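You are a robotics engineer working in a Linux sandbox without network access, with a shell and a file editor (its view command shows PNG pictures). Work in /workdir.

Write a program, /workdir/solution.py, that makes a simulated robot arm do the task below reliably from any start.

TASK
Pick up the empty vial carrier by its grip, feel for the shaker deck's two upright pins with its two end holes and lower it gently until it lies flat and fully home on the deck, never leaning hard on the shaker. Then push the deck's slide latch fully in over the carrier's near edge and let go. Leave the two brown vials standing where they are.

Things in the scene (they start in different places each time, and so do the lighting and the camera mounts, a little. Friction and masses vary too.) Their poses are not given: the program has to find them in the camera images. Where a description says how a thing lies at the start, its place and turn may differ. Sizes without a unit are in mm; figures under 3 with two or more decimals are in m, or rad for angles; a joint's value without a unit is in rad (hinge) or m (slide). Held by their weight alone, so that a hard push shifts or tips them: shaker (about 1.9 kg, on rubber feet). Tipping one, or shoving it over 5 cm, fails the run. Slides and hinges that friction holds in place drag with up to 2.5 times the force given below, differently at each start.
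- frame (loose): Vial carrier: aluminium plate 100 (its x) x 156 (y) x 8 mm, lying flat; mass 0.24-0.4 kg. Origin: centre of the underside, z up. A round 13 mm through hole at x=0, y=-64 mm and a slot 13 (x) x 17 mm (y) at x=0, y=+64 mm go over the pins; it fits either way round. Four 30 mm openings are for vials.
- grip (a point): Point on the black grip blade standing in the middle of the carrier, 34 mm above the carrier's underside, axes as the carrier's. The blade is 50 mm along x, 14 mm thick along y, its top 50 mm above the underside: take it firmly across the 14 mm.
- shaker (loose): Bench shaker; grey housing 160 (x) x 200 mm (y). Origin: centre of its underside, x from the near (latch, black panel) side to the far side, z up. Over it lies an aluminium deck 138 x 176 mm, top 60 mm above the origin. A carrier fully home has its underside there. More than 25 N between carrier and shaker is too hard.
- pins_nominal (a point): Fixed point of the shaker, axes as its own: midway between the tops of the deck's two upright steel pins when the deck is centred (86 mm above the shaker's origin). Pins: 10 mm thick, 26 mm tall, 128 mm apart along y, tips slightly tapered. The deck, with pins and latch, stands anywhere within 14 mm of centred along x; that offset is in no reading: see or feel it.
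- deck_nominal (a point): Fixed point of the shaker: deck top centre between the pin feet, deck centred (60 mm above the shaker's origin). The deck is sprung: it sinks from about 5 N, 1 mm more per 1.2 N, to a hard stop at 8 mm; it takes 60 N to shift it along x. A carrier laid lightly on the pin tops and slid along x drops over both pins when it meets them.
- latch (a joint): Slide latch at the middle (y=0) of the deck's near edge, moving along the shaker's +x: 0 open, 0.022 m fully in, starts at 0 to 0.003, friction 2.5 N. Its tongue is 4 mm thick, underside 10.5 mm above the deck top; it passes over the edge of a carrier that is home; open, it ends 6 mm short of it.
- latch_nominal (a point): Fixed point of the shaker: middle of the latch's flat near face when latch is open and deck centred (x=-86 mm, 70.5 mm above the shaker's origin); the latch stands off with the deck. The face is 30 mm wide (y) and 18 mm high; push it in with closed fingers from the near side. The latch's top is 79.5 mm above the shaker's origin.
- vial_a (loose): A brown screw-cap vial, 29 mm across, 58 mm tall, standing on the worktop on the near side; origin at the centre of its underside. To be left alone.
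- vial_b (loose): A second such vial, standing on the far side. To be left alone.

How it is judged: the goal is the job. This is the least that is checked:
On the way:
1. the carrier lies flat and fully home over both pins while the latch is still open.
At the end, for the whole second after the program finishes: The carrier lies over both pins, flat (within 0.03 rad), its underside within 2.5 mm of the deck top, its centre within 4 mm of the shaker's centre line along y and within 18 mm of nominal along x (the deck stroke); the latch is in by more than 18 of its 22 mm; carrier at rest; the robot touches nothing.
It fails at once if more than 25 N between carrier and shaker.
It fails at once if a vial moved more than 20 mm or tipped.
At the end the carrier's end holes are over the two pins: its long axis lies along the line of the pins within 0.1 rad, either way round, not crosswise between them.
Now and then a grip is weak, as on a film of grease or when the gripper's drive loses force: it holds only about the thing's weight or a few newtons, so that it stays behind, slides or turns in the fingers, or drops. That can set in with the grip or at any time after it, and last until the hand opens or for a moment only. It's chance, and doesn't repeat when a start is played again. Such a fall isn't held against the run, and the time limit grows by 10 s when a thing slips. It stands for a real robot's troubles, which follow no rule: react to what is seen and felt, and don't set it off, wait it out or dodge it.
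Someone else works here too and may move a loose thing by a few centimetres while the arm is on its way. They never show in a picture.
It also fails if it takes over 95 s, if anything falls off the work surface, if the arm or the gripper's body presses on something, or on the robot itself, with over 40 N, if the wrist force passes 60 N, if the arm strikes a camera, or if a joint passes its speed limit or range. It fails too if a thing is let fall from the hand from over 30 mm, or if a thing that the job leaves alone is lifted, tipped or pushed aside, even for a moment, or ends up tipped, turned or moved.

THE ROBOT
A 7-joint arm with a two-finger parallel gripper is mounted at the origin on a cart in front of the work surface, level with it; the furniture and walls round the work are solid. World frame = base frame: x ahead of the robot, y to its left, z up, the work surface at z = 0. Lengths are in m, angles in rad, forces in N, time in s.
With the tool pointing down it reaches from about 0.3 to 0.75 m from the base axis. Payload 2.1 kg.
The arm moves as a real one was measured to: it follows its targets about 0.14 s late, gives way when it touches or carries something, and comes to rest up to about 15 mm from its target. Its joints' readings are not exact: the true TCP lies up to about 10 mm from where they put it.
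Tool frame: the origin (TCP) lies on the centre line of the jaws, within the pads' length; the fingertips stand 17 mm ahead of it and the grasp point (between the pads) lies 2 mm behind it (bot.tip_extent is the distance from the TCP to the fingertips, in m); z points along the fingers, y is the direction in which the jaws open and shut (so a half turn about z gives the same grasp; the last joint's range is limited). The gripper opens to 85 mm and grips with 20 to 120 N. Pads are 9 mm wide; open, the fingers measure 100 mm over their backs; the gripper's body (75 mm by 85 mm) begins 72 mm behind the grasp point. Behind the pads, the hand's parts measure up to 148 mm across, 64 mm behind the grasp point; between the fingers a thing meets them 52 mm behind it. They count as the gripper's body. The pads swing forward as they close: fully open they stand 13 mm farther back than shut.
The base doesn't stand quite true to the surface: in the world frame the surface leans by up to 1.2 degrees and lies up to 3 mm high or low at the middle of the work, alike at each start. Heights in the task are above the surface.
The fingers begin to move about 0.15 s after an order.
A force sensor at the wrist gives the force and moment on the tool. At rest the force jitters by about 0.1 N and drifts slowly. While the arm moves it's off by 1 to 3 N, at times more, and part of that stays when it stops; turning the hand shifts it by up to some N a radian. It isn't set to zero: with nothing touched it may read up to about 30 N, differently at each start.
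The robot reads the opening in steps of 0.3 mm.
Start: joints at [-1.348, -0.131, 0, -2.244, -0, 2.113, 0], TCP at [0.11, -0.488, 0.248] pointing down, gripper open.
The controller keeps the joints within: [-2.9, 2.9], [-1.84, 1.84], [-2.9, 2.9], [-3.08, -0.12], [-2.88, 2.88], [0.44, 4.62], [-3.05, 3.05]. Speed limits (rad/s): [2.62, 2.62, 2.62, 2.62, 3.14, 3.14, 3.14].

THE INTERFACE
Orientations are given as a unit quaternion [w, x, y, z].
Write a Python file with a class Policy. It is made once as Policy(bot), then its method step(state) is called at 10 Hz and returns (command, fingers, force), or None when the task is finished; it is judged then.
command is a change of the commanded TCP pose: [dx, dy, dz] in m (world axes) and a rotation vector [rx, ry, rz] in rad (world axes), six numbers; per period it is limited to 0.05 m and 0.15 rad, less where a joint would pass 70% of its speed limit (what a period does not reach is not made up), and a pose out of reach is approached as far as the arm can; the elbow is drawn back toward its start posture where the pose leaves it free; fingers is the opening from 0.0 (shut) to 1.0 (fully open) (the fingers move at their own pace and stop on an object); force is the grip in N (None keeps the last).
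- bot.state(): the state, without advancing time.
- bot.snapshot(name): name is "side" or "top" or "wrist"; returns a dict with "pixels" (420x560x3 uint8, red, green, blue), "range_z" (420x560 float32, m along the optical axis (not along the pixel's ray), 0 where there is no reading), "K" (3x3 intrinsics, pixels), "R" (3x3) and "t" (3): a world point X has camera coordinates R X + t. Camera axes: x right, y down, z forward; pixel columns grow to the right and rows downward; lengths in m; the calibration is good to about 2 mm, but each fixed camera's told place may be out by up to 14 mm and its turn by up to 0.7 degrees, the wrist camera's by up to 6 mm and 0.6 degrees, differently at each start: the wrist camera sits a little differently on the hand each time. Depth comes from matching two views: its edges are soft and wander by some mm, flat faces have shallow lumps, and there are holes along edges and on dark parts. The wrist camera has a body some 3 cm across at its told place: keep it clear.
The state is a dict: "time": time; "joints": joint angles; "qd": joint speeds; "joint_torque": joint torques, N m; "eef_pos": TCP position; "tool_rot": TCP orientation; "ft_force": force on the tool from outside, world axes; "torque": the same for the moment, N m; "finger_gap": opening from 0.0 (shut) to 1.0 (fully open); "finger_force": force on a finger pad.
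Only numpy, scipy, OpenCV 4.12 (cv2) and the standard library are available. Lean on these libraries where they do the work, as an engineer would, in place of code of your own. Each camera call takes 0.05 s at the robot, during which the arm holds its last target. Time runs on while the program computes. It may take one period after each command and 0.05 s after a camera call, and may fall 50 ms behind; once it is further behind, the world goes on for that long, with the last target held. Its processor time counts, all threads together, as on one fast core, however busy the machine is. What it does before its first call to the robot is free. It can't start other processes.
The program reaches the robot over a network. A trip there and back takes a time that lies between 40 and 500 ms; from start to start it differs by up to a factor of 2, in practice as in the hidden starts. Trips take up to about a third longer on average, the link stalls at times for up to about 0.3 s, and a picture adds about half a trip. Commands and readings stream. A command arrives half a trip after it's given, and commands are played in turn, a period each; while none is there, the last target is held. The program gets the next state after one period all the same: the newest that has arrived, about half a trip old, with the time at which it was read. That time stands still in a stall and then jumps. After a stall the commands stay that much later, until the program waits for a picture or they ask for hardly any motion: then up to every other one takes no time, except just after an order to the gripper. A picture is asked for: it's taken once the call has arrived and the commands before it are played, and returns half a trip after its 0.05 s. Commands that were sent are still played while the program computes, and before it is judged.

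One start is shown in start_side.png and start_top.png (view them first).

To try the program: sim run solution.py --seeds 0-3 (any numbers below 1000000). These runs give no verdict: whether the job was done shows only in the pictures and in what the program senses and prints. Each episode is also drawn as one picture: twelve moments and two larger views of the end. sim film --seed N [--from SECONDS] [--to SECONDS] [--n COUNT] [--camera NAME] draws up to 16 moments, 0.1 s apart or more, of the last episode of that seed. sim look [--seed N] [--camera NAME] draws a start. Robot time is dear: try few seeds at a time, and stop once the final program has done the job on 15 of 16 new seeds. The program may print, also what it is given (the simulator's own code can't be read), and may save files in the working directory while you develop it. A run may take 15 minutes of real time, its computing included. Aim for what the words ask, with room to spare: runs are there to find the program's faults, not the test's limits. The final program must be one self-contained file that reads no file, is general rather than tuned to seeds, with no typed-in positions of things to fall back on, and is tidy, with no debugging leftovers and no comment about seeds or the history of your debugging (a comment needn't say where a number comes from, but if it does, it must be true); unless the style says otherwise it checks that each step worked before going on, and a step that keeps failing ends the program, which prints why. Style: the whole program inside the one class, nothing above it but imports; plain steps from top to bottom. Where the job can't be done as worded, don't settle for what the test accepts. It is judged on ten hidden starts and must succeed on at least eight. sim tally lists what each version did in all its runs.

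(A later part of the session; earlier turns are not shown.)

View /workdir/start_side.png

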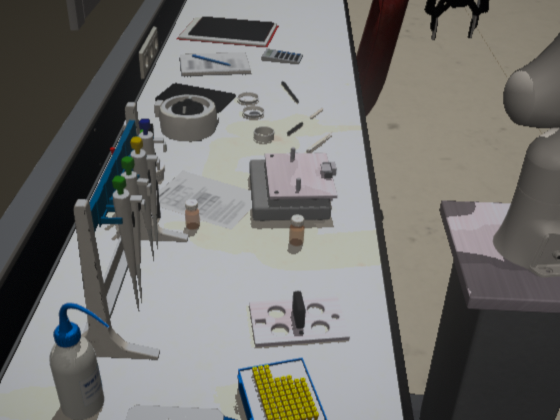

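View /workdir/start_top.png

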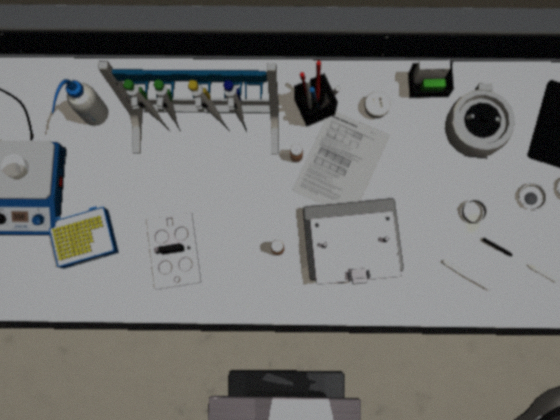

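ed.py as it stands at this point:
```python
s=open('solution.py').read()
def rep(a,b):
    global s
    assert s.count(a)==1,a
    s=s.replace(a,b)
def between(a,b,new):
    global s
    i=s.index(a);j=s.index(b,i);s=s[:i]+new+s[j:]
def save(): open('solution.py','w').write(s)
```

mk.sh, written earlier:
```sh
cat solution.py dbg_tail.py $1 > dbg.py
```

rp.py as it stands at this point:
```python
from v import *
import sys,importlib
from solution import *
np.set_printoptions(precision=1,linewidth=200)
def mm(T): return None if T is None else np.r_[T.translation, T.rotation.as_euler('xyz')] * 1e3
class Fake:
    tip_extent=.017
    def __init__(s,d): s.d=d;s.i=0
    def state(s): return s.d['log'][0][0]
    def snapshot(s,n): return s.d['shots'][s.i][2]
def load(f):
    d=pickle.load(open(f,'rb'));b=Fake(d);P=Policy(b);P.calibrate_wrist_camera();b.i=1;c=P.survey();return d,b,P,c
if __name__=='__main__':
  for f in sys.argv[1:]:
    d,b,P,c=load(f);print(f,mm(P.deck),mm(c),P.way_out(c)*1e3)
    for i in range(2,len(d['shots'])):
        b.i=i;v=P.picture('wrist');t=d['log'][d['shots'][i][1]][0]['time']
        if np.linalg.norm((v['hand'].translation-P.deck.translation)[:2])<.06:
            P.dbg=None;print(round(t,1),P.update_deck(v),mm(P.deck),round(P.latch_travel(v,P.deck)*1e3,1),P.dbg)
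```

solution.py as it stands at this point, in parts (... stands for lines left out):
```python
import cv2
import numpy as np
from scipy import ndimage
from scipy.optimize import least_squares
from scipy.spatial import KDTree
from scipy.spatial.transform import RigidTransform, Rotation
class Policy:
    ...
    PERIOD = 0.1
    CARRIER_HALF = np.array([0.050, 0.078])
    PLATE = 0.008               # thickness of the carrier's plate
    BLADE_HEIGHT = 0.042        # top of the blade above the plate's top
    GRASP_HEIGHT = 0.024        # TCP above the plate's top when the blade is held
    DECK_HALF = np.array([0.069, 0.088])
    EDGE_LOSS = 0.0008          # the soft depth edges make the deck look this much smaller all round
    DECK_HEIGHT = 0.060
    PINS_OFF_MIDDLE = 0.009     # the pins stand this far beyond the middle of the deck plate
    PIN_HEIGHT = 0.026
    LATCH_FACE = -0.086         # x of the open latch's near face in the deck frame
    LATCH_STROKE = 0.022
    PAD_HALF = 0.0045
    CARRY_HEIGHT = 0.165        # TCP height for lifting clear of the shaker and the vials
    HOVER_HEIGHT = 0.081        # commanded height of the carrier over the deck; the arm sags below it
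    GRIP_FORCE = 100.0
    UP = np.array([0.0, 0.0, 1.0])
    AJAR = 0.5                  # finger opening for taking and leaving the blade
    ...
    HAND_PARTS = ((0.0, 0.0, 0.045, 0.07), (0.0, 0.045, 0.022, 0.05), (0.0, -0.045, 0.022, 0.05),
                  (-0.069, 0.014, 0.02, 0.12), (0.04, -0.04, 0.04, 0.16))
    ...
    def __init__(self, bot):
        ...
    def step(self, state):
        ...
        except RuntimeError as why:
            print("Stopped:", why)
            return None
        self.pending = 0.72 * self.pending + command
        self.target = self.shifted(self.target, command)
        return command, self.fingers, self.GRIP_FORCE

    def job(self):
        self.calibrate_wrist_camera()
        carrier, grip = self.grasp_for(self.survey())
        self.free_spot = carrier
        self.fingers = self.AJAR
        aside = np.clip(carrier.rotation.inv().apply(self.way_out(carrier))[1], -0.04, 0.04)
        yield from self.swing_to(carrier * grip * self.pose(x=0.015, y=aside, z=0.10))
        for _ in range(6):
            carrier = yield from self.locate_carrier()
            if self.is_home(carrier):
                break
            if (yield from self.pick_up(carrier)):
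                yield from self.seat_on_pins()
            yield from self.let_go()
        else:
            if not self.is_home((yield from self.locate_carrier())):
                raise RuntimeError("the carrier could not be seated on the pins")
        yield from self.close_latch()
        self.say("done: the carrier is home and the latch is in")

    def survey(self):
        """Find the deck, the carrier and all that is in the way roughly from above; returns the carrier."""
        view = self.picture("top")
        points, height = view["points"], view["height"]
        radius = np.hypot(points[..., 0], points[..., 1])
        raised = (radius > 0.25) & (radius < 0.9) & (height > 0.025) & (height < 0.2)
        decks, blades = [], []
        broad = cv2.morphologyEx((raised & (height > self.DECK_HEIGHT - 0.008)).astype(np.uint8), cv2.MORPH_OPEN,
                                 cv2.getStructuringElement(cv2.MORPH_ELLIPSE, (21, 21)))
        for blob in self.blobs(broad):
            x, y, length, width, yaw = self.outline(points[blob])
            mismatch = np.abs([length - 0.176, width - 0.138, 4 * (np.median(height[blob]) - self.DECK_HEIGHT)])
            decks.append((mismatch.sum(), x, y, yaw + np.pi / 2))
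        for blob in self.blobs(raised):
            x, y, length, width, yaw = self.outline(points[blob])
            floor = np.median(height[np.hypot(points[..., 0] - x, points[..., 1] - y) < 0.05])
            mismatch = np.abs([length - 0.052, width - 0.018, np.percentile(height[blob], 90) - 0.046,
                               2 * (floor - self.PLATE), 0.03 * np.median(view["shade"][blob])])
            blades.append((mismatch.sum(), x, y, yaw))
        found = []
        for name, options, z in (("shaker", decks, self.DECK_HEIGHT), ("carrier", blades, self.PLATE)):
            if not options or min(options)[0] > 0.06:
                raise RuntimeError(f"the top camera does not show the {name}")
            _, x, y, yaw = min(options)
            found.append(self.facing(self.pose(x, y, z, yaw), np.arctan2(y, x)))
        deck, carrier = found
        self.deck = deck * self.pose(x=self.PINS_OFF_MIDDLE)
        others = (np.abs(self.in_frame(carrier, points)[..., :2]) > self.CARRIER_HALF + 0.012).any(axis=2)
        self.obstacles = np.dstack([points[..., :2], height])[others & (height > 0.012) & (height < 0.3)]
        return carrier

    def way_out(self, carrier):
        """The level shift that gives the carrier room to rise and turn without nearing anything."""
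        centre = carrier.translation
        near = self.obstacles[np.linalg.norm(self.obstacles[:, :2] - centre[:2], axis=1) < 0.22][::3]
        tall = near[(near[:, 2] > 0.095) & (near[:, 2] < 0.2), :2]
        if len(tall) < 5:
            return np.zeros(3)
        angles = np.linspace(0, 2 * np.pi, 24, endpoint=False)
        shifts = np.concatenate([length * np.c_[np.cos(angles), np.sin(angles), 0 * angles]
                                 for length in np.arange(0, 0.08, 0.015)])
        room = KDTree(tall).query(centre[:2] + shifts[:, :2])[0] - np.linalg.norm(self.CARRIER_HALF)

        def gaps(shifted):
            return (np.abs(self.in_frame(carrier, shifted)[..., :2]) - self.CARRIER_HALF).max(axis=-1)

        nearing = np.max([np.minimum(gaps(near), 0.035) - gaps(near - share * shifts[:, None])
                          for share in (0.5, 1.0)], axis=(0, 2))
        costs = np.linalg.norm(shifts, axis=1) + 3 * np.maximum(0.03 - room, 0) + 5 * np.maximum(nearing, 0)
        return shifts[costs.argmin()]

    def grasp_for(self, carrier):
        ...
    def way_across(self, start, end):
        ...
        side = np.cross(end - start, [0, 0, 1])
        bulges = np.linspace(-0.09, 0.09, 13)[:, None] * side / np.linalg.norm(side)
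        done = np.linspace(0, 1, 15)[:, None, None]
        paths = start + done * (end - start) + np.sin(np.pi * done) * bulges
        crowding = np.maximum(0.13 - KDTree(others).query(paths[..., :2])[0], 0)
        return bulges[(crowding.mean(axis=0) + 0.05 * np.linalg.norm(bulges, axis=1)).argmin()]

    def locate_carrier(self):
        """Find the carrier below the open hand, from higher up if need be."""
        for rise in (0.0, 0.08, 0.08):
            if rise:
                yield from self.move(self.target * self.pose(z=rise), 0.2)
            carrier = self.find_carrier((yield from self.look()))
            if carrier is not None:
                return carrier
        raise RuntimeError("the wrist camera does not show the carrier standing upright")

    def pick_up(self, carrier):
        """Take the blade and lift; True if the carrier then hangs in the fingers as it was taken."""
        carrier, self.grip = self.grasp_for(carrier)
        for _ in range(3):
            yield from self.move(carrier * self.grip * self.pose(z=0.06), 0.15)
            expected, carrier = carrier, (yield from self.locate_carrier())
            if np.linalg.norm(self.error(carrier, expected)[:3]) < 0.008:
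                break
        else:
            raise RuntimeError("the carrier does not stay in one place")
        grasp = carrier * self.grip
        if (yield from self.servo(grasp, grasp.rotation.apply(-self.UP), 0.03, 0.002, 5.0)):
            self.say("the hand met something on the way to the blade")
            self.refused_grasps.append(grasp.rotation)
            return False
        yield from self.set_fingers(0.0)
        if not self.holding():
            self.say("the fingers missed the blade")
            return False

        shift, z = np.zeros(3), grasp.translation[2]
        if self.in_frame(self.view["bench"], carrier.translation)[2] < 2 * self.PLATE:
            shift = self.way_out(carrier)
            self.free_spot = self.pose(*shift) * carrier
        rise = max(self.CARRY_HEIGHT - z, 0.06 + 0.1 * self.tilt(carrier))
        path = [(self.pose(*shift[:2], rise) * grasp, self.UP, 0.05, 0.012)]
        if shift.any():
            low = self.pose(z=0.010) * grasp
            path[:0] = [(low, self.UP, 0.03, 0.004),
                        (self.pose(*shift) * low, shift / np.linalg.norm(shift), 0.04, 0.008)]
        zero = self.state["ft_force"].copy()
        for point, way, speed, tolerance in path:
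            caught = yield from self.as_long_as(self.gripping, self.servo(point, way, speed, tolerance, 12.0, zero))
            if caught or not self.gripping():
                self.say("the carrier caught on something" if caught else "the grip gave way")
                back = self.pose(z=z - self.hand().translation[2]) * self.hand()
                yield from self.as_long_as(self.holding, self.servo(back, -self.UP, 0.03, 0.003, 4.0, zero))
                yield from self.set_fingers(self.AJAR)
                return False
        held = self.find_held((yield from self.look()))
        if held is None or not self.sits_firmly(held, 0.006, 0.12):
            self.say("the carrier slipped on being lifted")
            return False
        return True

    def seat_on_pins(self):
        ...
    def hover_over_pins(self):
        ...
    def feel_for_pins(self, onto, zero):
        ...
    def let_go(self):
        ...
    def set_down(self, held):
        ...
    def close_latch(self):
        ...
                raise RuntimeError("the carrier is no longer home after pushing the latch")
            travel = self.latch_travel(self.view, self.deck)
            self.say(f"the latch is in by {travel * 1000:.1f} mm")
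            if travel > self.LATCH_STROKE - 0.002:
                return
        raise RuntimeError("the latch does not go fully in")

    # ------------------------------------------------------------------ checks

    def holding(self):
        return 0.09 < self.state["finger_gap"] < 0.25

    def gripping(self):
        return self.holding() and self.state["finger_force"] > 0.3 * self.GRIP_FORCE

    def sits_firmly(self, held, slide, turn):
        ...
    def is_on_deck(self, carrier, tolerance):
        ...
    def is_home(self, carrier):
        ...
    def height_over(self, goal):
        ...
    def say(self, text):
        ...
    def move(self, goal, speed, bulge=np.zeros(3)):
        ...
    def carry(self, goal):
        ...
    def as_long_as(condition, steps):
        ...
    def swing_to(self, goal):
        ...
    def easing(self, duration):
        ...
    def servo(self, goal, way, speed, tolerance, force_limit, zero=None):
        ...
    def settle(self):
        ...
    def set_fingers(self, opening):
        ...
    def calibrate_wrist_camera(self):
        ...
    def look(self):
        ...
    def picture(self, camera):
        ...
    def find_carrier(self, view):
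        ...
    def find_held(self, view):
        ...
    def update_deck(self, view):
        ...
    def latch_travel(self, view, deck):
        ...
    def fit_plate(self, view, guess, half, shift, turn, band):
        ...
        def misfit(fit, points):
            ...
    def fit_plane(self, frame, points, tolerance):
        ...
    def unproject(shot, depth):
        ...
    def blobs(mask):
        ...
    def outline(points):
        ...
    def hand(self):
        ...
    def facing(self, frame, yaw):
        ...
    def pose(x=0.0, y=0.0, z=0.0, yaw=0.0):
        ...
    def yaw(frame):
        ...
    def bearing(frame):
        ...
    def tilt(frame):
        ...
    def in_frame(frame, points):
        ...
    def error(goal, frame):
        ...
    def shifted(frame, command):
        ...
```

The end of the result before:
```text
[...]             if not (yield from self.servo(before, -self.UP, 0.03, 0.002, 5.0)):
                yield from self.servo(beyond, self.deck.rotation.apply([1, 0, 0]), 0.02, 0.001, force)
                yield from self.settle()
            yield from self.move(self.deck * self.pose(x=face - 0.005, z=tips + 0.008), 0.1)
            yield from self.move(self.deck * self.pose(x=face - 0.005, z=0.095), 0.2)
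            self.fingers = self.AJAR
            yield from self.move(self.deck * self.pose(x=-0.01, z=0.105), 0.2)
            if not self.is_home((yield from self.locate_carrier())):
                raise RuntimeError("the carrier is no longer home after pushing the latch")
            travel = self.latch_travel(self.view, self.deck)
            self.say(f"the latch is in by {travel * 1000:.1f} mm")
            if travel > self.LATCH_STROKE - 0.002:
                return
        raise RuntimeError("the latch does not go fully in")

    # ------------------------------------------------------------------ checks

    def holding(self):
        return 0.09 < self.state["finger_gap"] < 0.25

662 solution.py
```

```bash
cd /workdir; python3 - <<'E'
import ed
from ed import *
rep('''                back = self.pose(z=z - self''','''                yield from self.move(self.hand(), 0.1)    # take the strain off
                yield from self.settle()
                back = self.pose(z=z - self''')
between("    def job(self):","    def survey",'''    def job(self):
        # 1. Find the things and bring the hand over the carrier.
        self.calibrate_wrist_camera()
        carrier, grip = self.grasp_for(self.survey())
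        self.free_spot = carrier
        self.fingers = self.AJAR
        aside = np.clip(carrier.rotation.inv().apply(self.way_out(carrier))[1], -0.04, 0.04)
        yield from self.swing_to(carrier * grip * self.pose(x=0.015, y=aside, z=0.10))
        carrier = yield from self.locate_carrier()

        # 2. Pick it up, seat it and let go; again from wherever it lies until it is seen to be home.
        for _ in range(6):
            if (yield from self.pick_up(carrier)):
                yield from self.seat_on_pins()
            yield from self.let_go()
            carrier = yield from self.locate_carrier()
            if self.is_home(carrier):
                break
        else:
            raise RuntimeError("the carrier is not on the pins after six tries")

        # 3. Latch it.
        yield from self.close_latch()
        self.say("done: the carrier is home and the latch is in")

''')
s=ed.s
i=s.index("    def way_out");j=s.index("    def locate_carrier");plan=s[i:j];ed.s=s[:i]+s[j:]
h="    # ------------------------------------------------------------------ checks\n"
rep(h,"    # ------------------------------------------------------------------ keeping clear\n\n"+plan+h)
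save()
E
sed 's/^        found = \[\]/        print(np.round(sorted(o[0]*1e3 for o in decks)[:2]),np.round(sorted(o[0]*1e3 for o in blades)[:2]))\n&/' solution.py > s1.py; sed 's/from solution/from s1/' rp.py > rp_1.py; python3 -c "
from rp_1 import *
for f in glob.glob('d/run*'): load(f)" | sort -u
cat > inj3.py <<'E'
Dbg = Policy
class Policy(Dbg):
    a = b = 0
    def sits_firmly(s, h, sl, t):
        if sl > .01 and not s.a and s.deck.translation[1] > 0: s.a = 1; s.say('INJECT slid'); return False
        return super().sits_firmly(h, sl, t)
    def gripping(s):
        if s.deck.translation[1] < 0 and s.state['eef_pos'][2] > .1 and not s.b: s.b = s.state['time']; s.say('INJECT weak')
        return super().gripping() and not (s.b and s.state['time'] < s.b + 1)
E
sh mk.sh inj3.py;  sim run dbg.py --seeds 26,101 > o.txt; grep -vE "way_out \[0. 0. 0.\]|cam |deck True| held \[" o.txt
```

```text
[  9. 102.] [20. 74.]
[ 16. 103.] [ 8. 46.]
[ 3. 90.] [15. 44.]
[ 6. 80.] [22. 74.]
[ 6. 85.] [11. 78.]
[ 9. 83.] [12. 76.]
[ 9. 97.] [10. 70.]
[10. 74.] [ 9. 30.]
[10. 74.] [21. 69.]
[10. 92.] [15. 79.]
[11. 86.] [13. 77.]
[11. 98.] [13. 57.]
[12. 86.] [13. 76.]
[14. 93.] [17. 34.]
[15. 77.] [18. 80.]
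[15. 92.] [15. 85.]
[16. 88.] [13. 77.]
[16. 97.] [19. 82.]
[17. 86.] [13. 73.]
[18. 81.] [26. 65.]
[19. 82.] [10. 43.]
[19. 92.] [23. 56.]
seed 26: ran (69.2 s, 0.23 s of it while the program computed)
  peaks (forces smoothed over 0.04 s; joint_speed as a share of its limit): {'wrist_N': 10.83, 'joint_speed': 0.22}
  printed:
      4.4 s  carrier [ 615.4  -91.4    8.3   -7.4    7.8 -403.7]
      6.8 s  carrier [ 615.7  -91.4    8.4   -6.9    6.7 -406. ]
      9.9 s    servo False err [ 0.5  0.1  1.6  0.1 -0.1 -0. ] F [-0.2 -0.1 -0.1]
     13.8 s    servo False err [ 0.3 -0.  -8.9 -0.8 -0.  -0.5] F [ 1.3 -0.4 -7.2]
     14.4 s  across [39.1 22.2 -0. ]
     19.2 s  INJECT slid
     19.2 s  the carrier slipped in the fingers
     21.0 s  on_deck False [  3.3  -3.2  67.4 -17.2  21.7  14.2]
     21.5 s  across [39.1 22.3 -0. ]
     28.8 s    servo False err [ 0.1 -0.4  8.3 -0.5  0.3 -0. ] F [ 0.2  0.3 -0.4]
     32.0 s    servo True err [ 0.3 -0.1 12.1  0.6 -2.4  3.6] F [-0.8  0.3  4.8]
     34.0 s  carrier [ 616.1  -91.3    8.5   -6.7    6.  -402.1]
     35.2 s  carrier [ 615.9  -91.3    8.5   -6.2    6.  -400.5]
     37.6 s    servo False err [-0.3 -0.4  1.1 -1.5  0.3  0.2] F [-0.   0.3 -0.2]
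     41.4 s    servo False err [ 0.2  0.3 -7.9  1.3  0.7  1.3] F [ 0.5  0.2 -4.3]
     42.1 s  across [39.4 21.8 -0. ]
     51.9 s    PINTOP [-0.2  0.3 34.4  0.5 -0.4  0.3]
     52.5 s    servo False err [-0.1 -0.   4.5  0.3  0.2 -0.3] F [-0.3  0.   0.2]
     54.8 s    servo True err [ 0.6  0.3  4.5  1.2 -2.7 -0.2] F [-0.9 -0.4  5.1]
     57.7 s  carrier [455.4 221.7  71.    2.9   7.7  67. ]
     60.8 s    servo False err [ 0.3 -0.5  1.6 -2.   3.3  0.5] F [-0.4  0.2  0.3]
     64.6 s    servo True err [-5.6  1.  -1.  -0.5  9.2  0.1] F [-9.1 -1.4  3.3]
     67.8 s  carrier [455.1 221.7  71.    2.9   9.6  67.3]
     67.8 s  the latch is in by 22.3 mm
     67.8 s  done: the carrier is home and the latch is in
    /workdir/d/run837831779446.pkl
seed 101: ran (52.03 s, 0.27 s of it while the program computed)
  peaks (forces smoothed over 0.04 s; joint_speed as a share of its limit): {'wrist_N': 10.49, 'joint_speed': 0.35}
  printed:
      5.0 s  carrier [  463.6   118.8     9.7    -7.7     5.5 -1163.2]
      7.3 s  carrier [  463.7   118.8     9.6    -8.3     5.6 -1164.6]
      9.9 s    servo False err [-0.2  0.1  0.9  0.2 -0.3  0.1] F [ 0.6 -0.2  0.6]
     12.8 s  INJECT weak
     12.8 s  the grip gave way
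     16.4 s    servo False err [-0.4 -0.4  2.  -0.9  1.8 -0.6] F [ 0.5  0.1 -5.9]
     18.5 s  carrier [  458.8   116.2     9.8    -8.3     6.6 -1171.5]
     19.6 s  carrier [  458.8   116.3     9.7    -8.7     5.3 -1172.2]
     22.7 s    servo False err [ 0.1  0.   1.6  0.1 -0.1 -0. ] F [-0.   0.   0.3]
     26.3 s    servo False err [ 0.1  0.4 -9.6  0.5 -1.2 -0.2] F [ 0.9  0.3 -6.1]
     26.9 s  across [39.5 21.5 -0. ]
     34.3 s    PINTOP [ 0.2  0.2 33.8  1.2 -0.1 -0.4]
     34.9 s    servo False err [ 0.1  0.2  4.1  1.5 -0.3 -0.4] F [-0.2  0.1  0.3]
     37.3 s    servo True err [ 0.5  0.2  4.5  1.  -2.5 -0.3] F [-0.5  0.3  5. ]
     39.9 s  carrier [ 599.9 -134.7   68.8    4.5    5.3   27. ]
     43.9 s    servo False err [ 0.2 -0.2  1.5 -0.1 -0.  -0.6] F [-0.4 -0.  -0.1]
     47.5 s    servo True err [-6.2 -0.9 -0.8  1.6 11.2 -0.3] F [-9.1 -0.6  2.9]
     50.6 s  carrier [ 599.7 -134.6   68.9    4.7    5.7   28.4]
     50.6 s  the latch is in by 22.1 mm
     50.6 s  done: the carrier is home and the latch is in
    /workdir/d/run819121155943.pkl
seed 26 drawn, picture: /workdir/pics/film_44_26.png
seed 101 drawn, picture: /workdir/pics/film_44_101.png
2 run
```

```bash
cd /workdir; chk(){ sed 's/^        found = \[\]/        print(np.round(sorted(o[0]*1e3 for o in decks)[:2]),np.round(np.array(sorted(blades)[:2])[:,:3].ravel()*1e3))\n&/' solution.py > s1.py; python3 -c "
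from rp_1 import *
for f in glob.glob('d/run*'): load(f)" | sort -u; }; chk; python3 - <<'E'
from ed import *
rep("(radius < 0.9) & (height > 0.025) & (height < 0.2)","(radius < 0.9) & (height > 0.025) & (height < 0.4)")
rep("2 * (floor - self.PLATE)","3 * (floor - self.PLATE)")
rep("min(options)[0] > 0.06","min(options)[0] > 0.065")
save()
E
echo; chk
```

```text
[  9. 102.] [  20.  543. -235.   74.  640.  -50.]
[ 16. 103.] [   8.  653. -113.   46.  833. -318.]
[ 3. 90.] [  15.  610. -136.   44.  837. -284.]
[ 6. 80.] [ 22. 534. -89.  74. 675. -10.]
[ 6. 85.] [  11.  609.   92.   78.  795. -193.]
[ 9. 83.] [  12.  499. -206.   76.  629.  -15.]
[ 9. 97.] [  10.  560.  -96.   70.  703. -121.]
[10. 74.] [   9.  548. -290.   30.  834. -293.]
[10. 74.] [  21.  600.  -79.   69.  712. -141.]
[10. 92.] [ 15. 648. 138.  79. 419.  31.]
[11. 86.] [ 13. 570. 180.  77. 631. -25.]
[11. 98.] [  13.  507.   79.   57.  823. -331.]
[12. 86.] [  13.  522. -249.   76.  632.    4.]
[14. 93.] [  17.  464.  120.   34.  835. -284.]
[15. 77.] [ 18. 613. 203.  80. 481. -32.]
[15. 92.] [  15.  644.  146.   85.  785. -201.]
[16. 88.] [ 13. 606. 244.  77. 671. -21.]
[16. 97.] [  19.  658.  170.   82.  828. -307.]
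[17. 86.] [ 13. 618. 170.  73. 692. -39.]
[18. 81.] [  26.  576. -181.   65.  847. -268.]
[19. 82.] [  10.  620. -221.   43.  844. -265.]
[19. 92.] [  23.  622.  127.   56.  827. -317.]

[  9. 102.] [  21.  543. -235.   80.  640.  -50.]
[ 16. 103.] [  10.  653. -113.   60.  833. -318.]
[ 3. 90.] [  16.  610. -136.   45.  837. -284.]
[ 6. 80.] [ 24. 534. -89.  81. 675. -10.]
[ 6. 85.] [  14.  609.   92.   83.  795. -193.]
[ 9. 83.] [  13.  499. -206.   84.  629.  -15.]
[ 9. 97.] [  10.  560.  -96.   76.  703. -121.]
[10. 74.] [  11.  548. -290.   31.  834. -293.]
[10. 74.] [  23.  600.  -79.   75.  712. -141.]
[10. 92.] [ 18. 648. 138.  85. 419.  31.]
[11. 86.] [ 15. 570. 180.  84. 631. -25.]
[11. 98.] [  15.  507.   79.   73.  823. -331.]
[12. 86.] [  15.  522. -249.   82.  632.    4.]
[14. 93.] [  17.  464.  120.   37.  835. -284.]
[15. 77.] [  20.  613.  203.   87.  778. -191.]
[15. 92.] [  16.  644.  146.   90.  785. -201.]
[16. 88.] [ 14. 606. 244.  84. 671. -21.]
[16. 97.] [ 20. 658. 170.  89. 666.   5.]
[17. 86.] [ 13. 618. 170.  80. 692. -39.]
[18. 81.] [  26.  576. -181.   68.  847. -268.]
[19. 82.] [  11.  620. -221.   44.  844. -265.]
[19. 92.] [  24.  622.  127.   70.  827. -317.]
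```

```bash
cd /workdir; python3 - <<'E'
from ed import *
rep('''            if not options or min''','''            options = [option for option in options if np.hypot(*option[1:3]) < 0.8]    # within reach
            if not options or min''')
save()
E
sim run solution.py --seeds 5000-5015 > final.txt; cat final.txt
```

```text
seed 5000: ran (41.59 s, 0.17 s of it while the program computed)
  peaks (forces smoothed over 0.04 s; joint_speed as a share of its limit): {'wrist_N': 11.05, 'joint_speed': 0.28}; upsets: ['frame was moved 32 mm at 2.6 s']
  printed:
     40.2 s  the latch is in by 22.5 mm
     40.2 s  done: the carrier is home and the latch is in
seed 5001: ran (45.09 s, 0.27 s of it while the program computed)
  peaks (forces smoothed over 0.04 s; joint_speed as a share of its limit): {'wrist_N': 10.91, 'joint_speed': 0.23}
  printed:
     43.7 s  the latch is in by 22.6 mm
     43.7 s  done: the carrier is home and the latch is in
seed 5002: ran (40.13 s, 0.18 s of it while the program computed)
  peaks (forces smoothed over 0.04 s; joint_speed as a share of its limit): {'wrist_N': 10.58, 'joint_speed': 0.35}; upsets: ['frame was moved 31 mm at 2.0 s']
  printed:
     38.7 s  the latch is in by 22.7 mm
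     38.7 s  done: the carrier is home and the latch is in
seed 5003: ran (37.8 s, 0.18 s of it while the program computed)
  peaks (forces smoothed over 0.04 s; joint_speed as a share of its limit): {'wrist_N': 11.3, 'joint_speed': 0.34}; upsets: ['frame was moved 25 mm at 1.7 s']
  printed:
     36.4 s  the latch is in by 22.4 mm
     36.4 s  done: the carrier is home and the latch is in
seed 5004: ran (42.22 s, 0.11 s of it while the program computed)
  peaks (forces smoothed over 0.04 s; joint_speed as a share of its limit): {'wrist_N': 9.99, 'joint_speed': 0.24}
  printed:
     40.9 s  the latch is in by 22.4 mm
     40.9 s  done: the carrier is home and the latch is in
seed 5005: ran (41.5 s, 0.28 s of it while the program computed)
  peaks (forces smoothed over 0.04 s; joint_speed as a share of its limit): {'wrist_N': 10.16, 'joint_speed': 0.28}
  printed:
     40.1 s  the latch is in by 22.6 mm
     40.1 s  done: the carrier is home and the latch is in
seed 5006: ran (42.7 s, 0.17 s of it while the program computed)
  peaks (forces smoothed over 0.04 s; joint_speed as a share of its limit): {'wrist_N': 10.25, 'joint_speed': 0.23}
  printed:
     41.3 s  the latch is in by 22.6 mm
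     41.3 s  done: the carrier is home and the latch is in
seed 5007: ran (45.27 s, 0.26 s of it while the program computed)
  peaks (forces smoothed over 0.04 s; joint_speed as a share of its limit): {'wrist_N': 12.24, 'joint_speed': 0.45}
  printed:
      8.1 s  the hand met something on the way to the blade
     43.8 s  the latch is in by 22.5 mm
     43.8 s  done: the carrier is home and the latch is in
seed 5008: ran (40.47 s, 0.15 s of it while the program computed)
  peaks (forces smoothed over 0.04 s; joint_speed as a share of its limit): {'wrist_N': 10.1, 'joint_speed': 0.27}
  printed:
     39.1 s  the latch is in by 22.8 mm
     39.1 s  done: the carrier is home and the latch is in
seed 5009: ran (43.78 s, 0.33 s of it while the program computed)
  peaks (forces smoothed over 0.04 s; joint_speed as a share of its limit): {'wrist_N': 10.91, 'joint_speed': 0.25}; upsets: ['frame was moved 29 mm at 2.7 s']
  printed:
     42.3 s  the latch is in by 22.9 mm
     42.3 s  done: the carrier is home and the latch is in
seed 5010: ran (38.7 s, 0.12 s of it while the program computed)
  peaks (forces smoothed over 0.04 s; joint_speed as a share of its limit): {'wrist_N': 10.81, 'joint_speed': 0.23}; upsets: ['frame was moved 34 mm at 2.4 s']
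  printed:
     37.3 s  the latch is in by 22.4 mm
     37.3 s  done: the carrier is home and the latch is in
seed 5011: ran (42.12 s, 0.27 s of it while the program computed)
  peaks (forces smoothed over 0.04 s; joint_speed as a share of its limit): {'wrist_N': 10.39, 'joint_speed': 0.54}
  printed:
     40.7 s  the latch is in by 22.8 mm
     40.7 s  done: the carrier is home and the latch is in
seed 5012: ran (40.43 s, 0.14 s of it while the program computed)
  peaks (forces smoothed over 0.04 s; joint_speed as a share of its limit): {'wrist_N': 10.25, 'joint_speed': 0.48}
  printed:
     39.0 s  the latch is in by 22.6 mm
     39.0 s  done: the carrier is home and the latch is in
seed 5013: ran (41.4 s, 0.12 s of it while the program computed)
  peaks (forces smoothed over 0.04 s; joint_speed as a share of its limit): {'wrist_N': 10.79, 'joint_speed': 0.41}; upsets: ['frame was moved 25 mm at 1.8 s']
  printed:
     40.0 s  the latch is in by 22.5 mm
     40.0 s  done: the carrier is home and the latch is in
seed 5014: ran (42.17 s, 0.13 s of it while the program computed)
  peaks (forces smoothed over 0.04 s; joint_speed as a share of its limit): {'wrist_N': 9.99, 'joint_speed': 0.37}
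  printed:
     40.8 s  the latch is in by 22.5 mm
     40.8 s  done: the carrier is home and the latch is in
seed 5015: ran (39.59 s, 0.23 s of it while the program computed)
  peaks (forces smoothed over 0.04 s; joint_speed as a share of its limit): {'wrist_N': 10.13, 'joint_speed': 0.23}; upsets: ['frame was moved 31 mm at 2.7 s']
  printed:
     38.2 s  the latch is in by 22.4 mm
     38.2 s  done: the carrier is home and the latch is in
seed 5000 drawn, picture: /workdir/pics/film_60_5000.png
seed 5001 drawn, picture: /workdir/pics/film_60_5001.png
seed 5002 drawn, picture: /workdir/pics/film_60_5002.png
seed 5003 drawn, picture: /workdir/pics/film_60_5003.png
seed 5004 drawn, picture: /workdir/pics/film_60_5004.png
seed 5005 drawn, picture: /workdir/pics/film_60_5005.png
seed 5006 drawn, picture: /workdir/pics/film_60_5006.png
seed 5007 drawn, picture: /workdir/pics/film_60_5007.png
seed 5008 drawn, picture: /workdir/pics/film_60_5008.png
seed 5009 drawn, picture: /workdir/pics/film_60_5009.png
seed 5010 drawn, picture: /workdir/pics/film_60_5010.png
seed 5011 drawn, picture: /workdir/pics/film_60_5011.png
seed 5012 drawn, picture: /workdir/pics/film_60_5012.png
seed 5013 drawn, picture: /workdir/pics/film_60_5013.png
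seed 5014 drawn, picture: /workdir/pics/film_60_5014.png
seed 5015 drawn, picture: /workdir/pics/film_60_5015.png
16 run
```

```bash
cd /workdir; python3 - <<'E'
import cv2,numpy as np
F=[cv2.imread(f'pics/film_60_{s}.png') for s in range(5000,5016)]
a=[cv2.putText(cv2.resize(f[675:,:600],(440,330)),str(5000+i),(350,20),0,.7,(0,0,255),2) for i,f in enumerate(F)]
cv2.imwrite('m.png',np.vstack([np.hstack(a[i:i+4]) for i in range(0,16,4)]))
a=[cv2.resize(np.hstack([f[50:210,60:230],f[500:660,960:1130]]),None,fx=1.45,fy=1.45) for f in F]
cv2.imwrite('m1.png',np.vstack([np.hstack(a[i:i+4]) for i in range(0,16,4)]))
E
sim film --seed 5007 --from 6 --to 14 --n 9 --camera side; sim tally | tail -8
```

View /workdir/m.png

View /workdir/m1.png

View /workdir/pics/film_60_5007.png

```text
picture: /workdir/pics/part_3_5007.png
version 7, dbg.py: 6 runs, on seeds 2,14-15,18,26,33; peak wrist force 37 N, highest fall 95 mm, largest shift of a thing to be left alone 0 mm
version 8, dbg.py: 1 runs, on seeds 33; peak wrist force 10 N, highest fall 0 mm, largest shift of a thing to be left alone 0 mm
version 9, dbg.py: 3 runs, on seeds 2,14,26; peak wrist force 12 N, highest fall 0 mm, largest shift of a thing to be left alone 0 mm
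version 10, dbg.py: 3 runs, on seeds 2,14,26; peak wrist force 11 N, highest fall 34 mm, largest shift of a thing to be left alone 0 mm
version 11, dbg.py: 8 runs, on seeds 100-107; peak wrist force 13 N, highest fall 0 mm, largest shift of a thing to be left alone 0 mm
version 12, dbg.py: 5 runs, on seeds 103,220,242,245,262; peak wrist force 11 N, highest fall 0 mm, largest shift of a thing to be left alone 0 mm
version 13, dbg.py: 2 runs, on seeds 26,101; peak wrist force 11 N, highest fall 0 mm, largest shift of a thing to be left alone 0 mm
version 14, solution.py as it stands: 16 runs, on seeds 5000-5015; peak wrist force 12 N, highest fall 0 mm, largest shift of a thing to be left alone 0 mm
```

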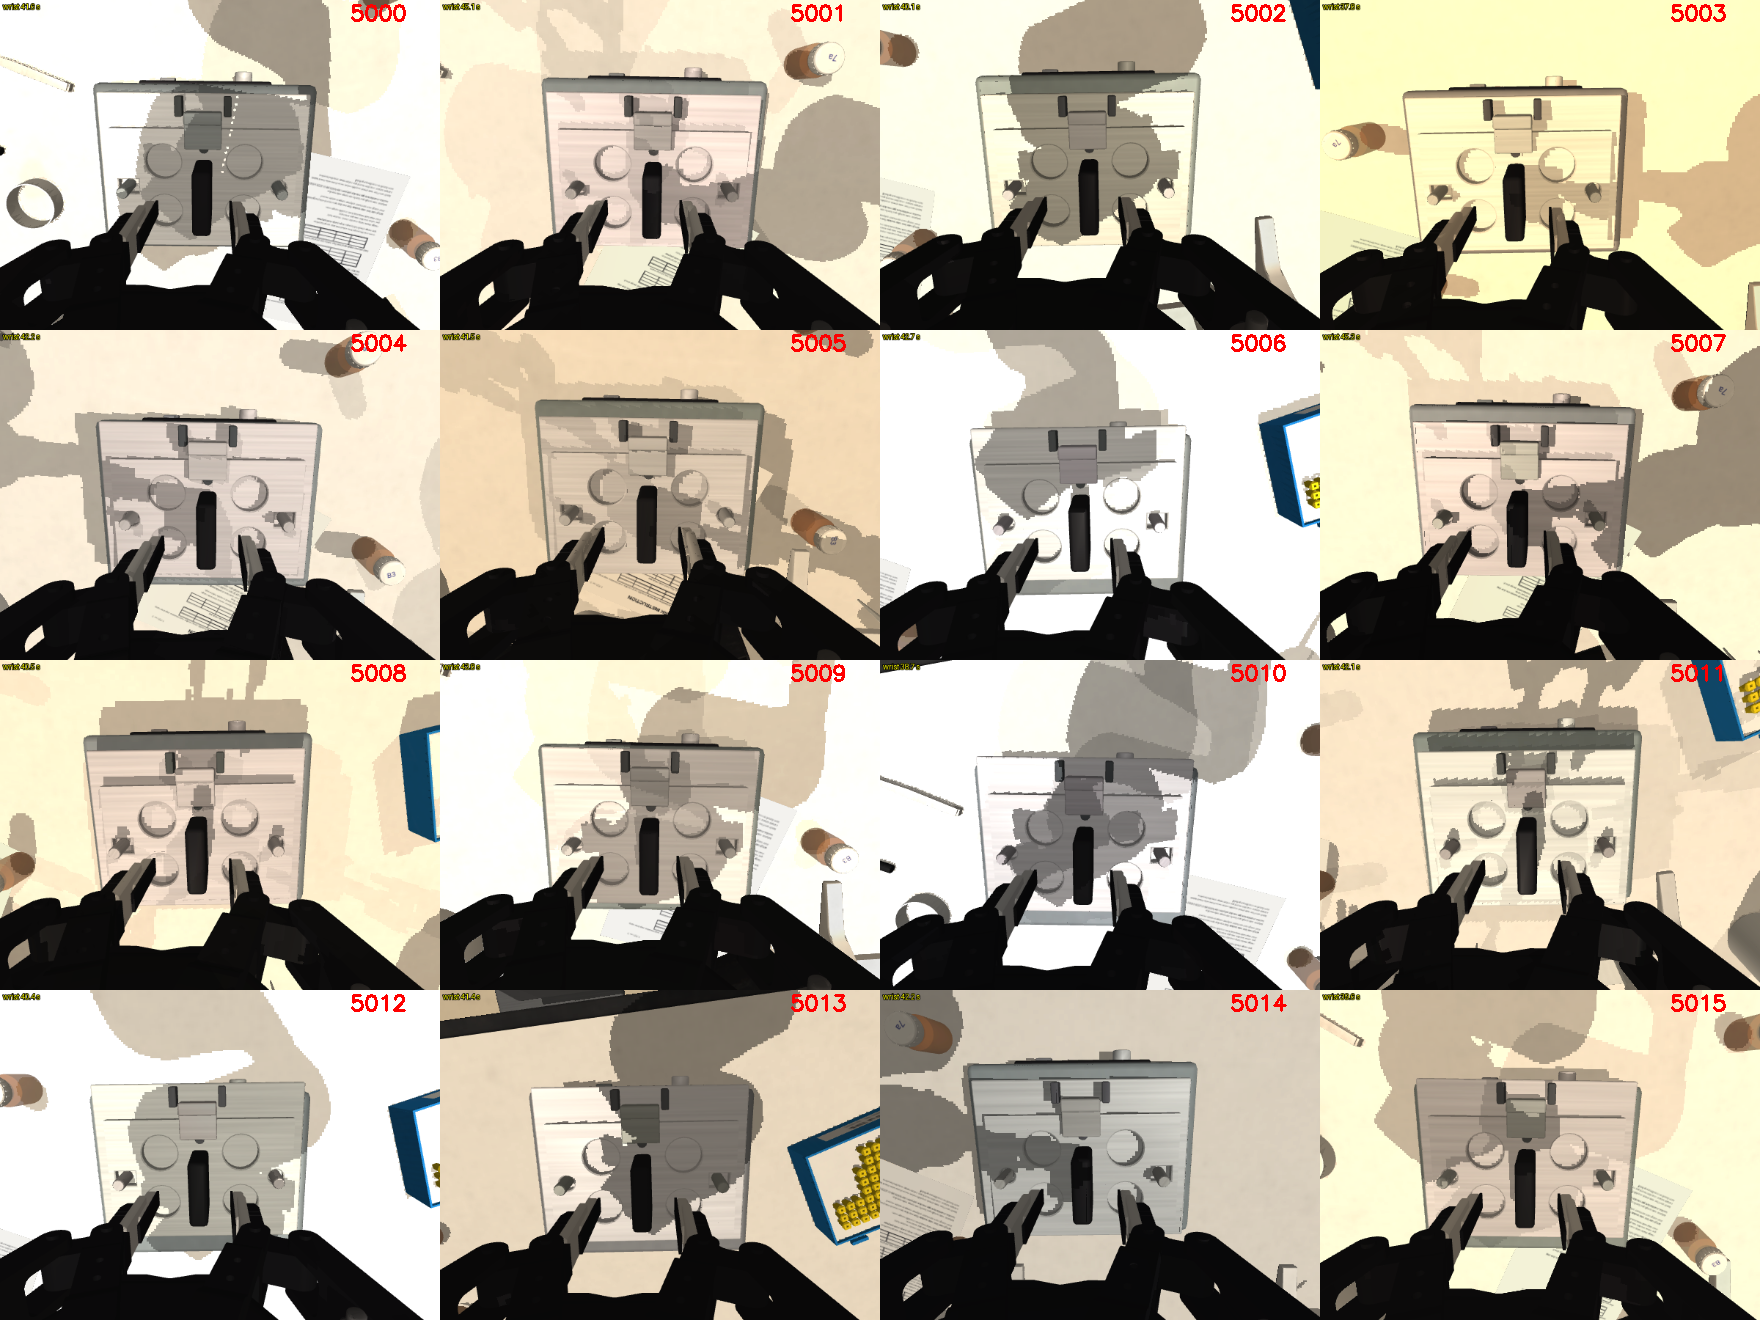

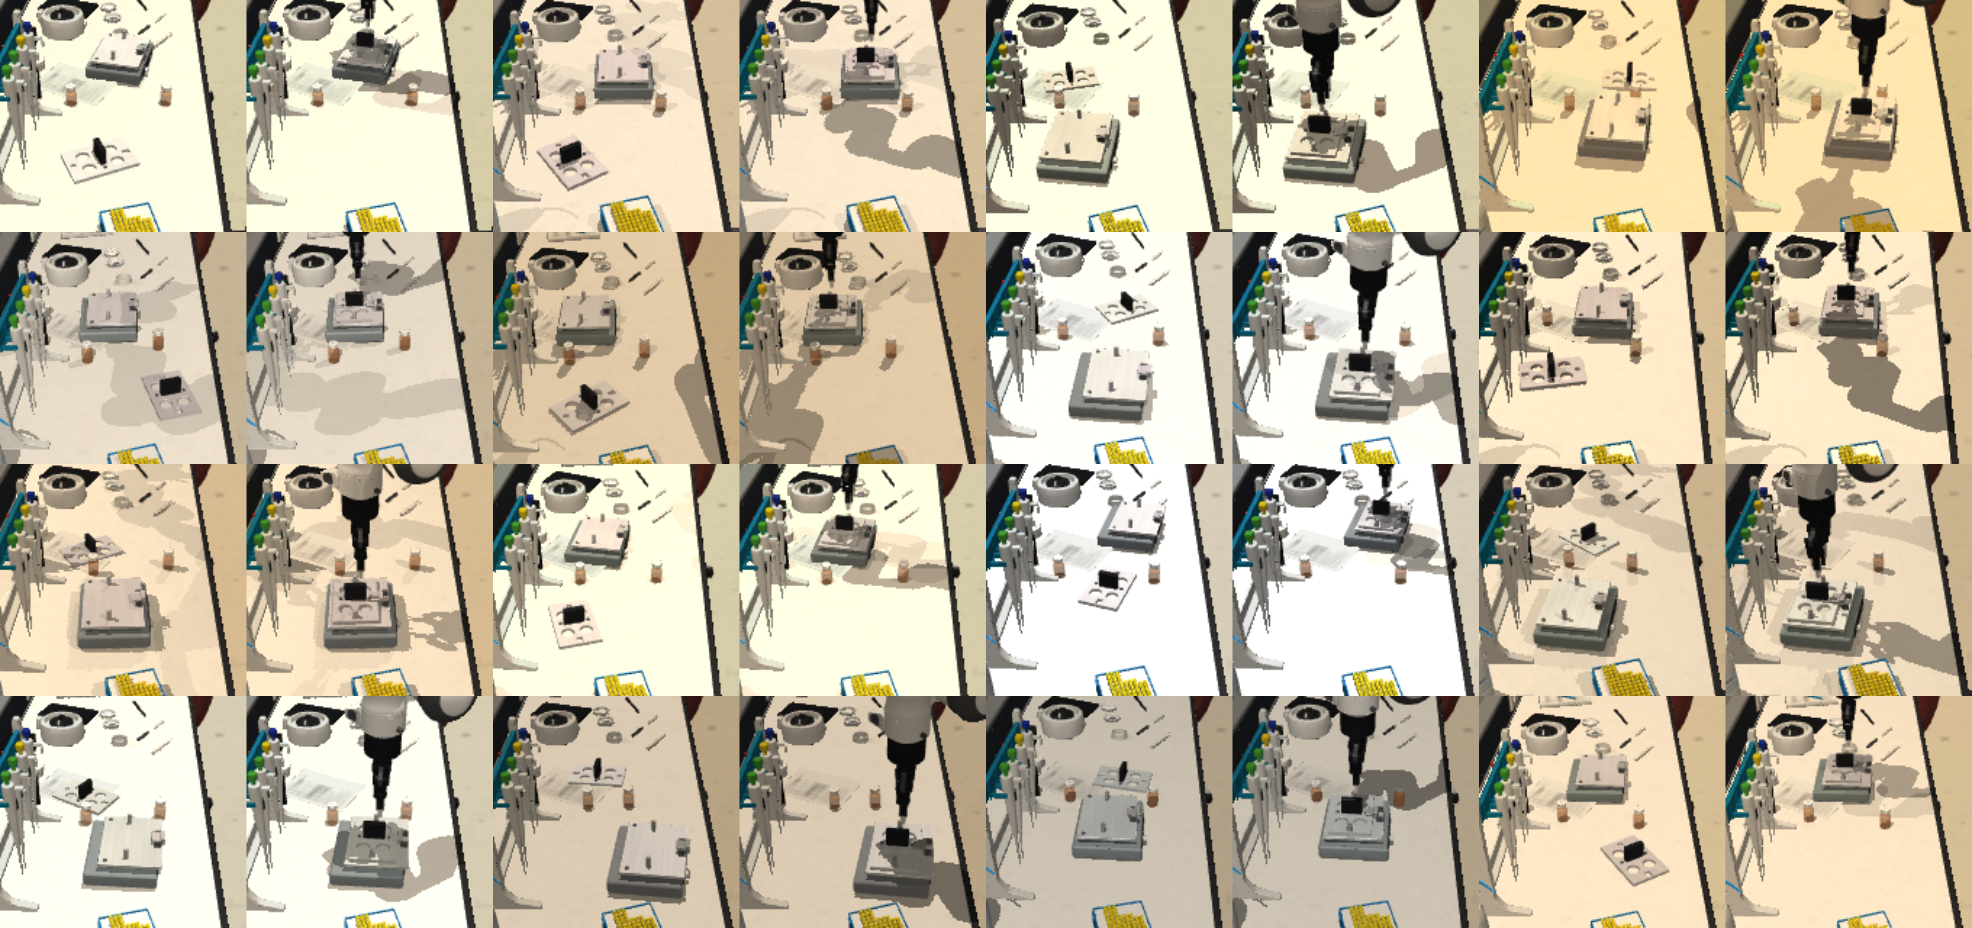

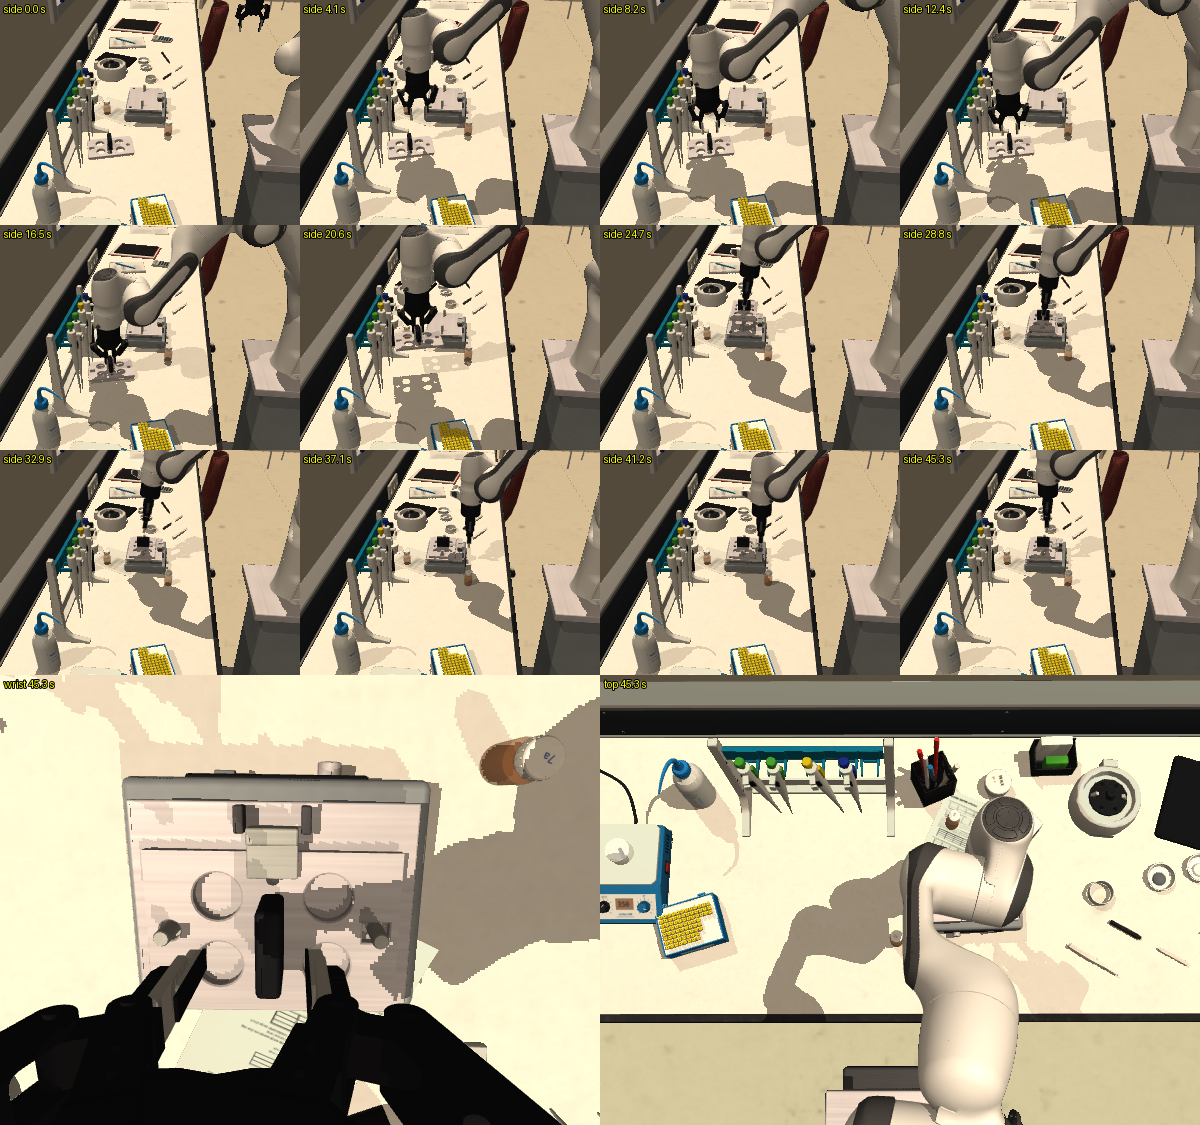

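```bash
cd /workdir; find . -maxdepth 1 -type f ! -name solution.py ! -name 'start_*.png' -delete; rm -rf d __pycache__; ls; grep -nE "dbg|pickle|seed|open\(" solution.py; sim tally | tail -1
```

```text
pics
solution.py
start_side.png
start_top.png
version 14, solution.py as it stands: 16 runs, on seeds 5000-5015; peak wrist force 12 N, highest fall 0 mm, largest shift of a thing to be left alone 0 mm
```

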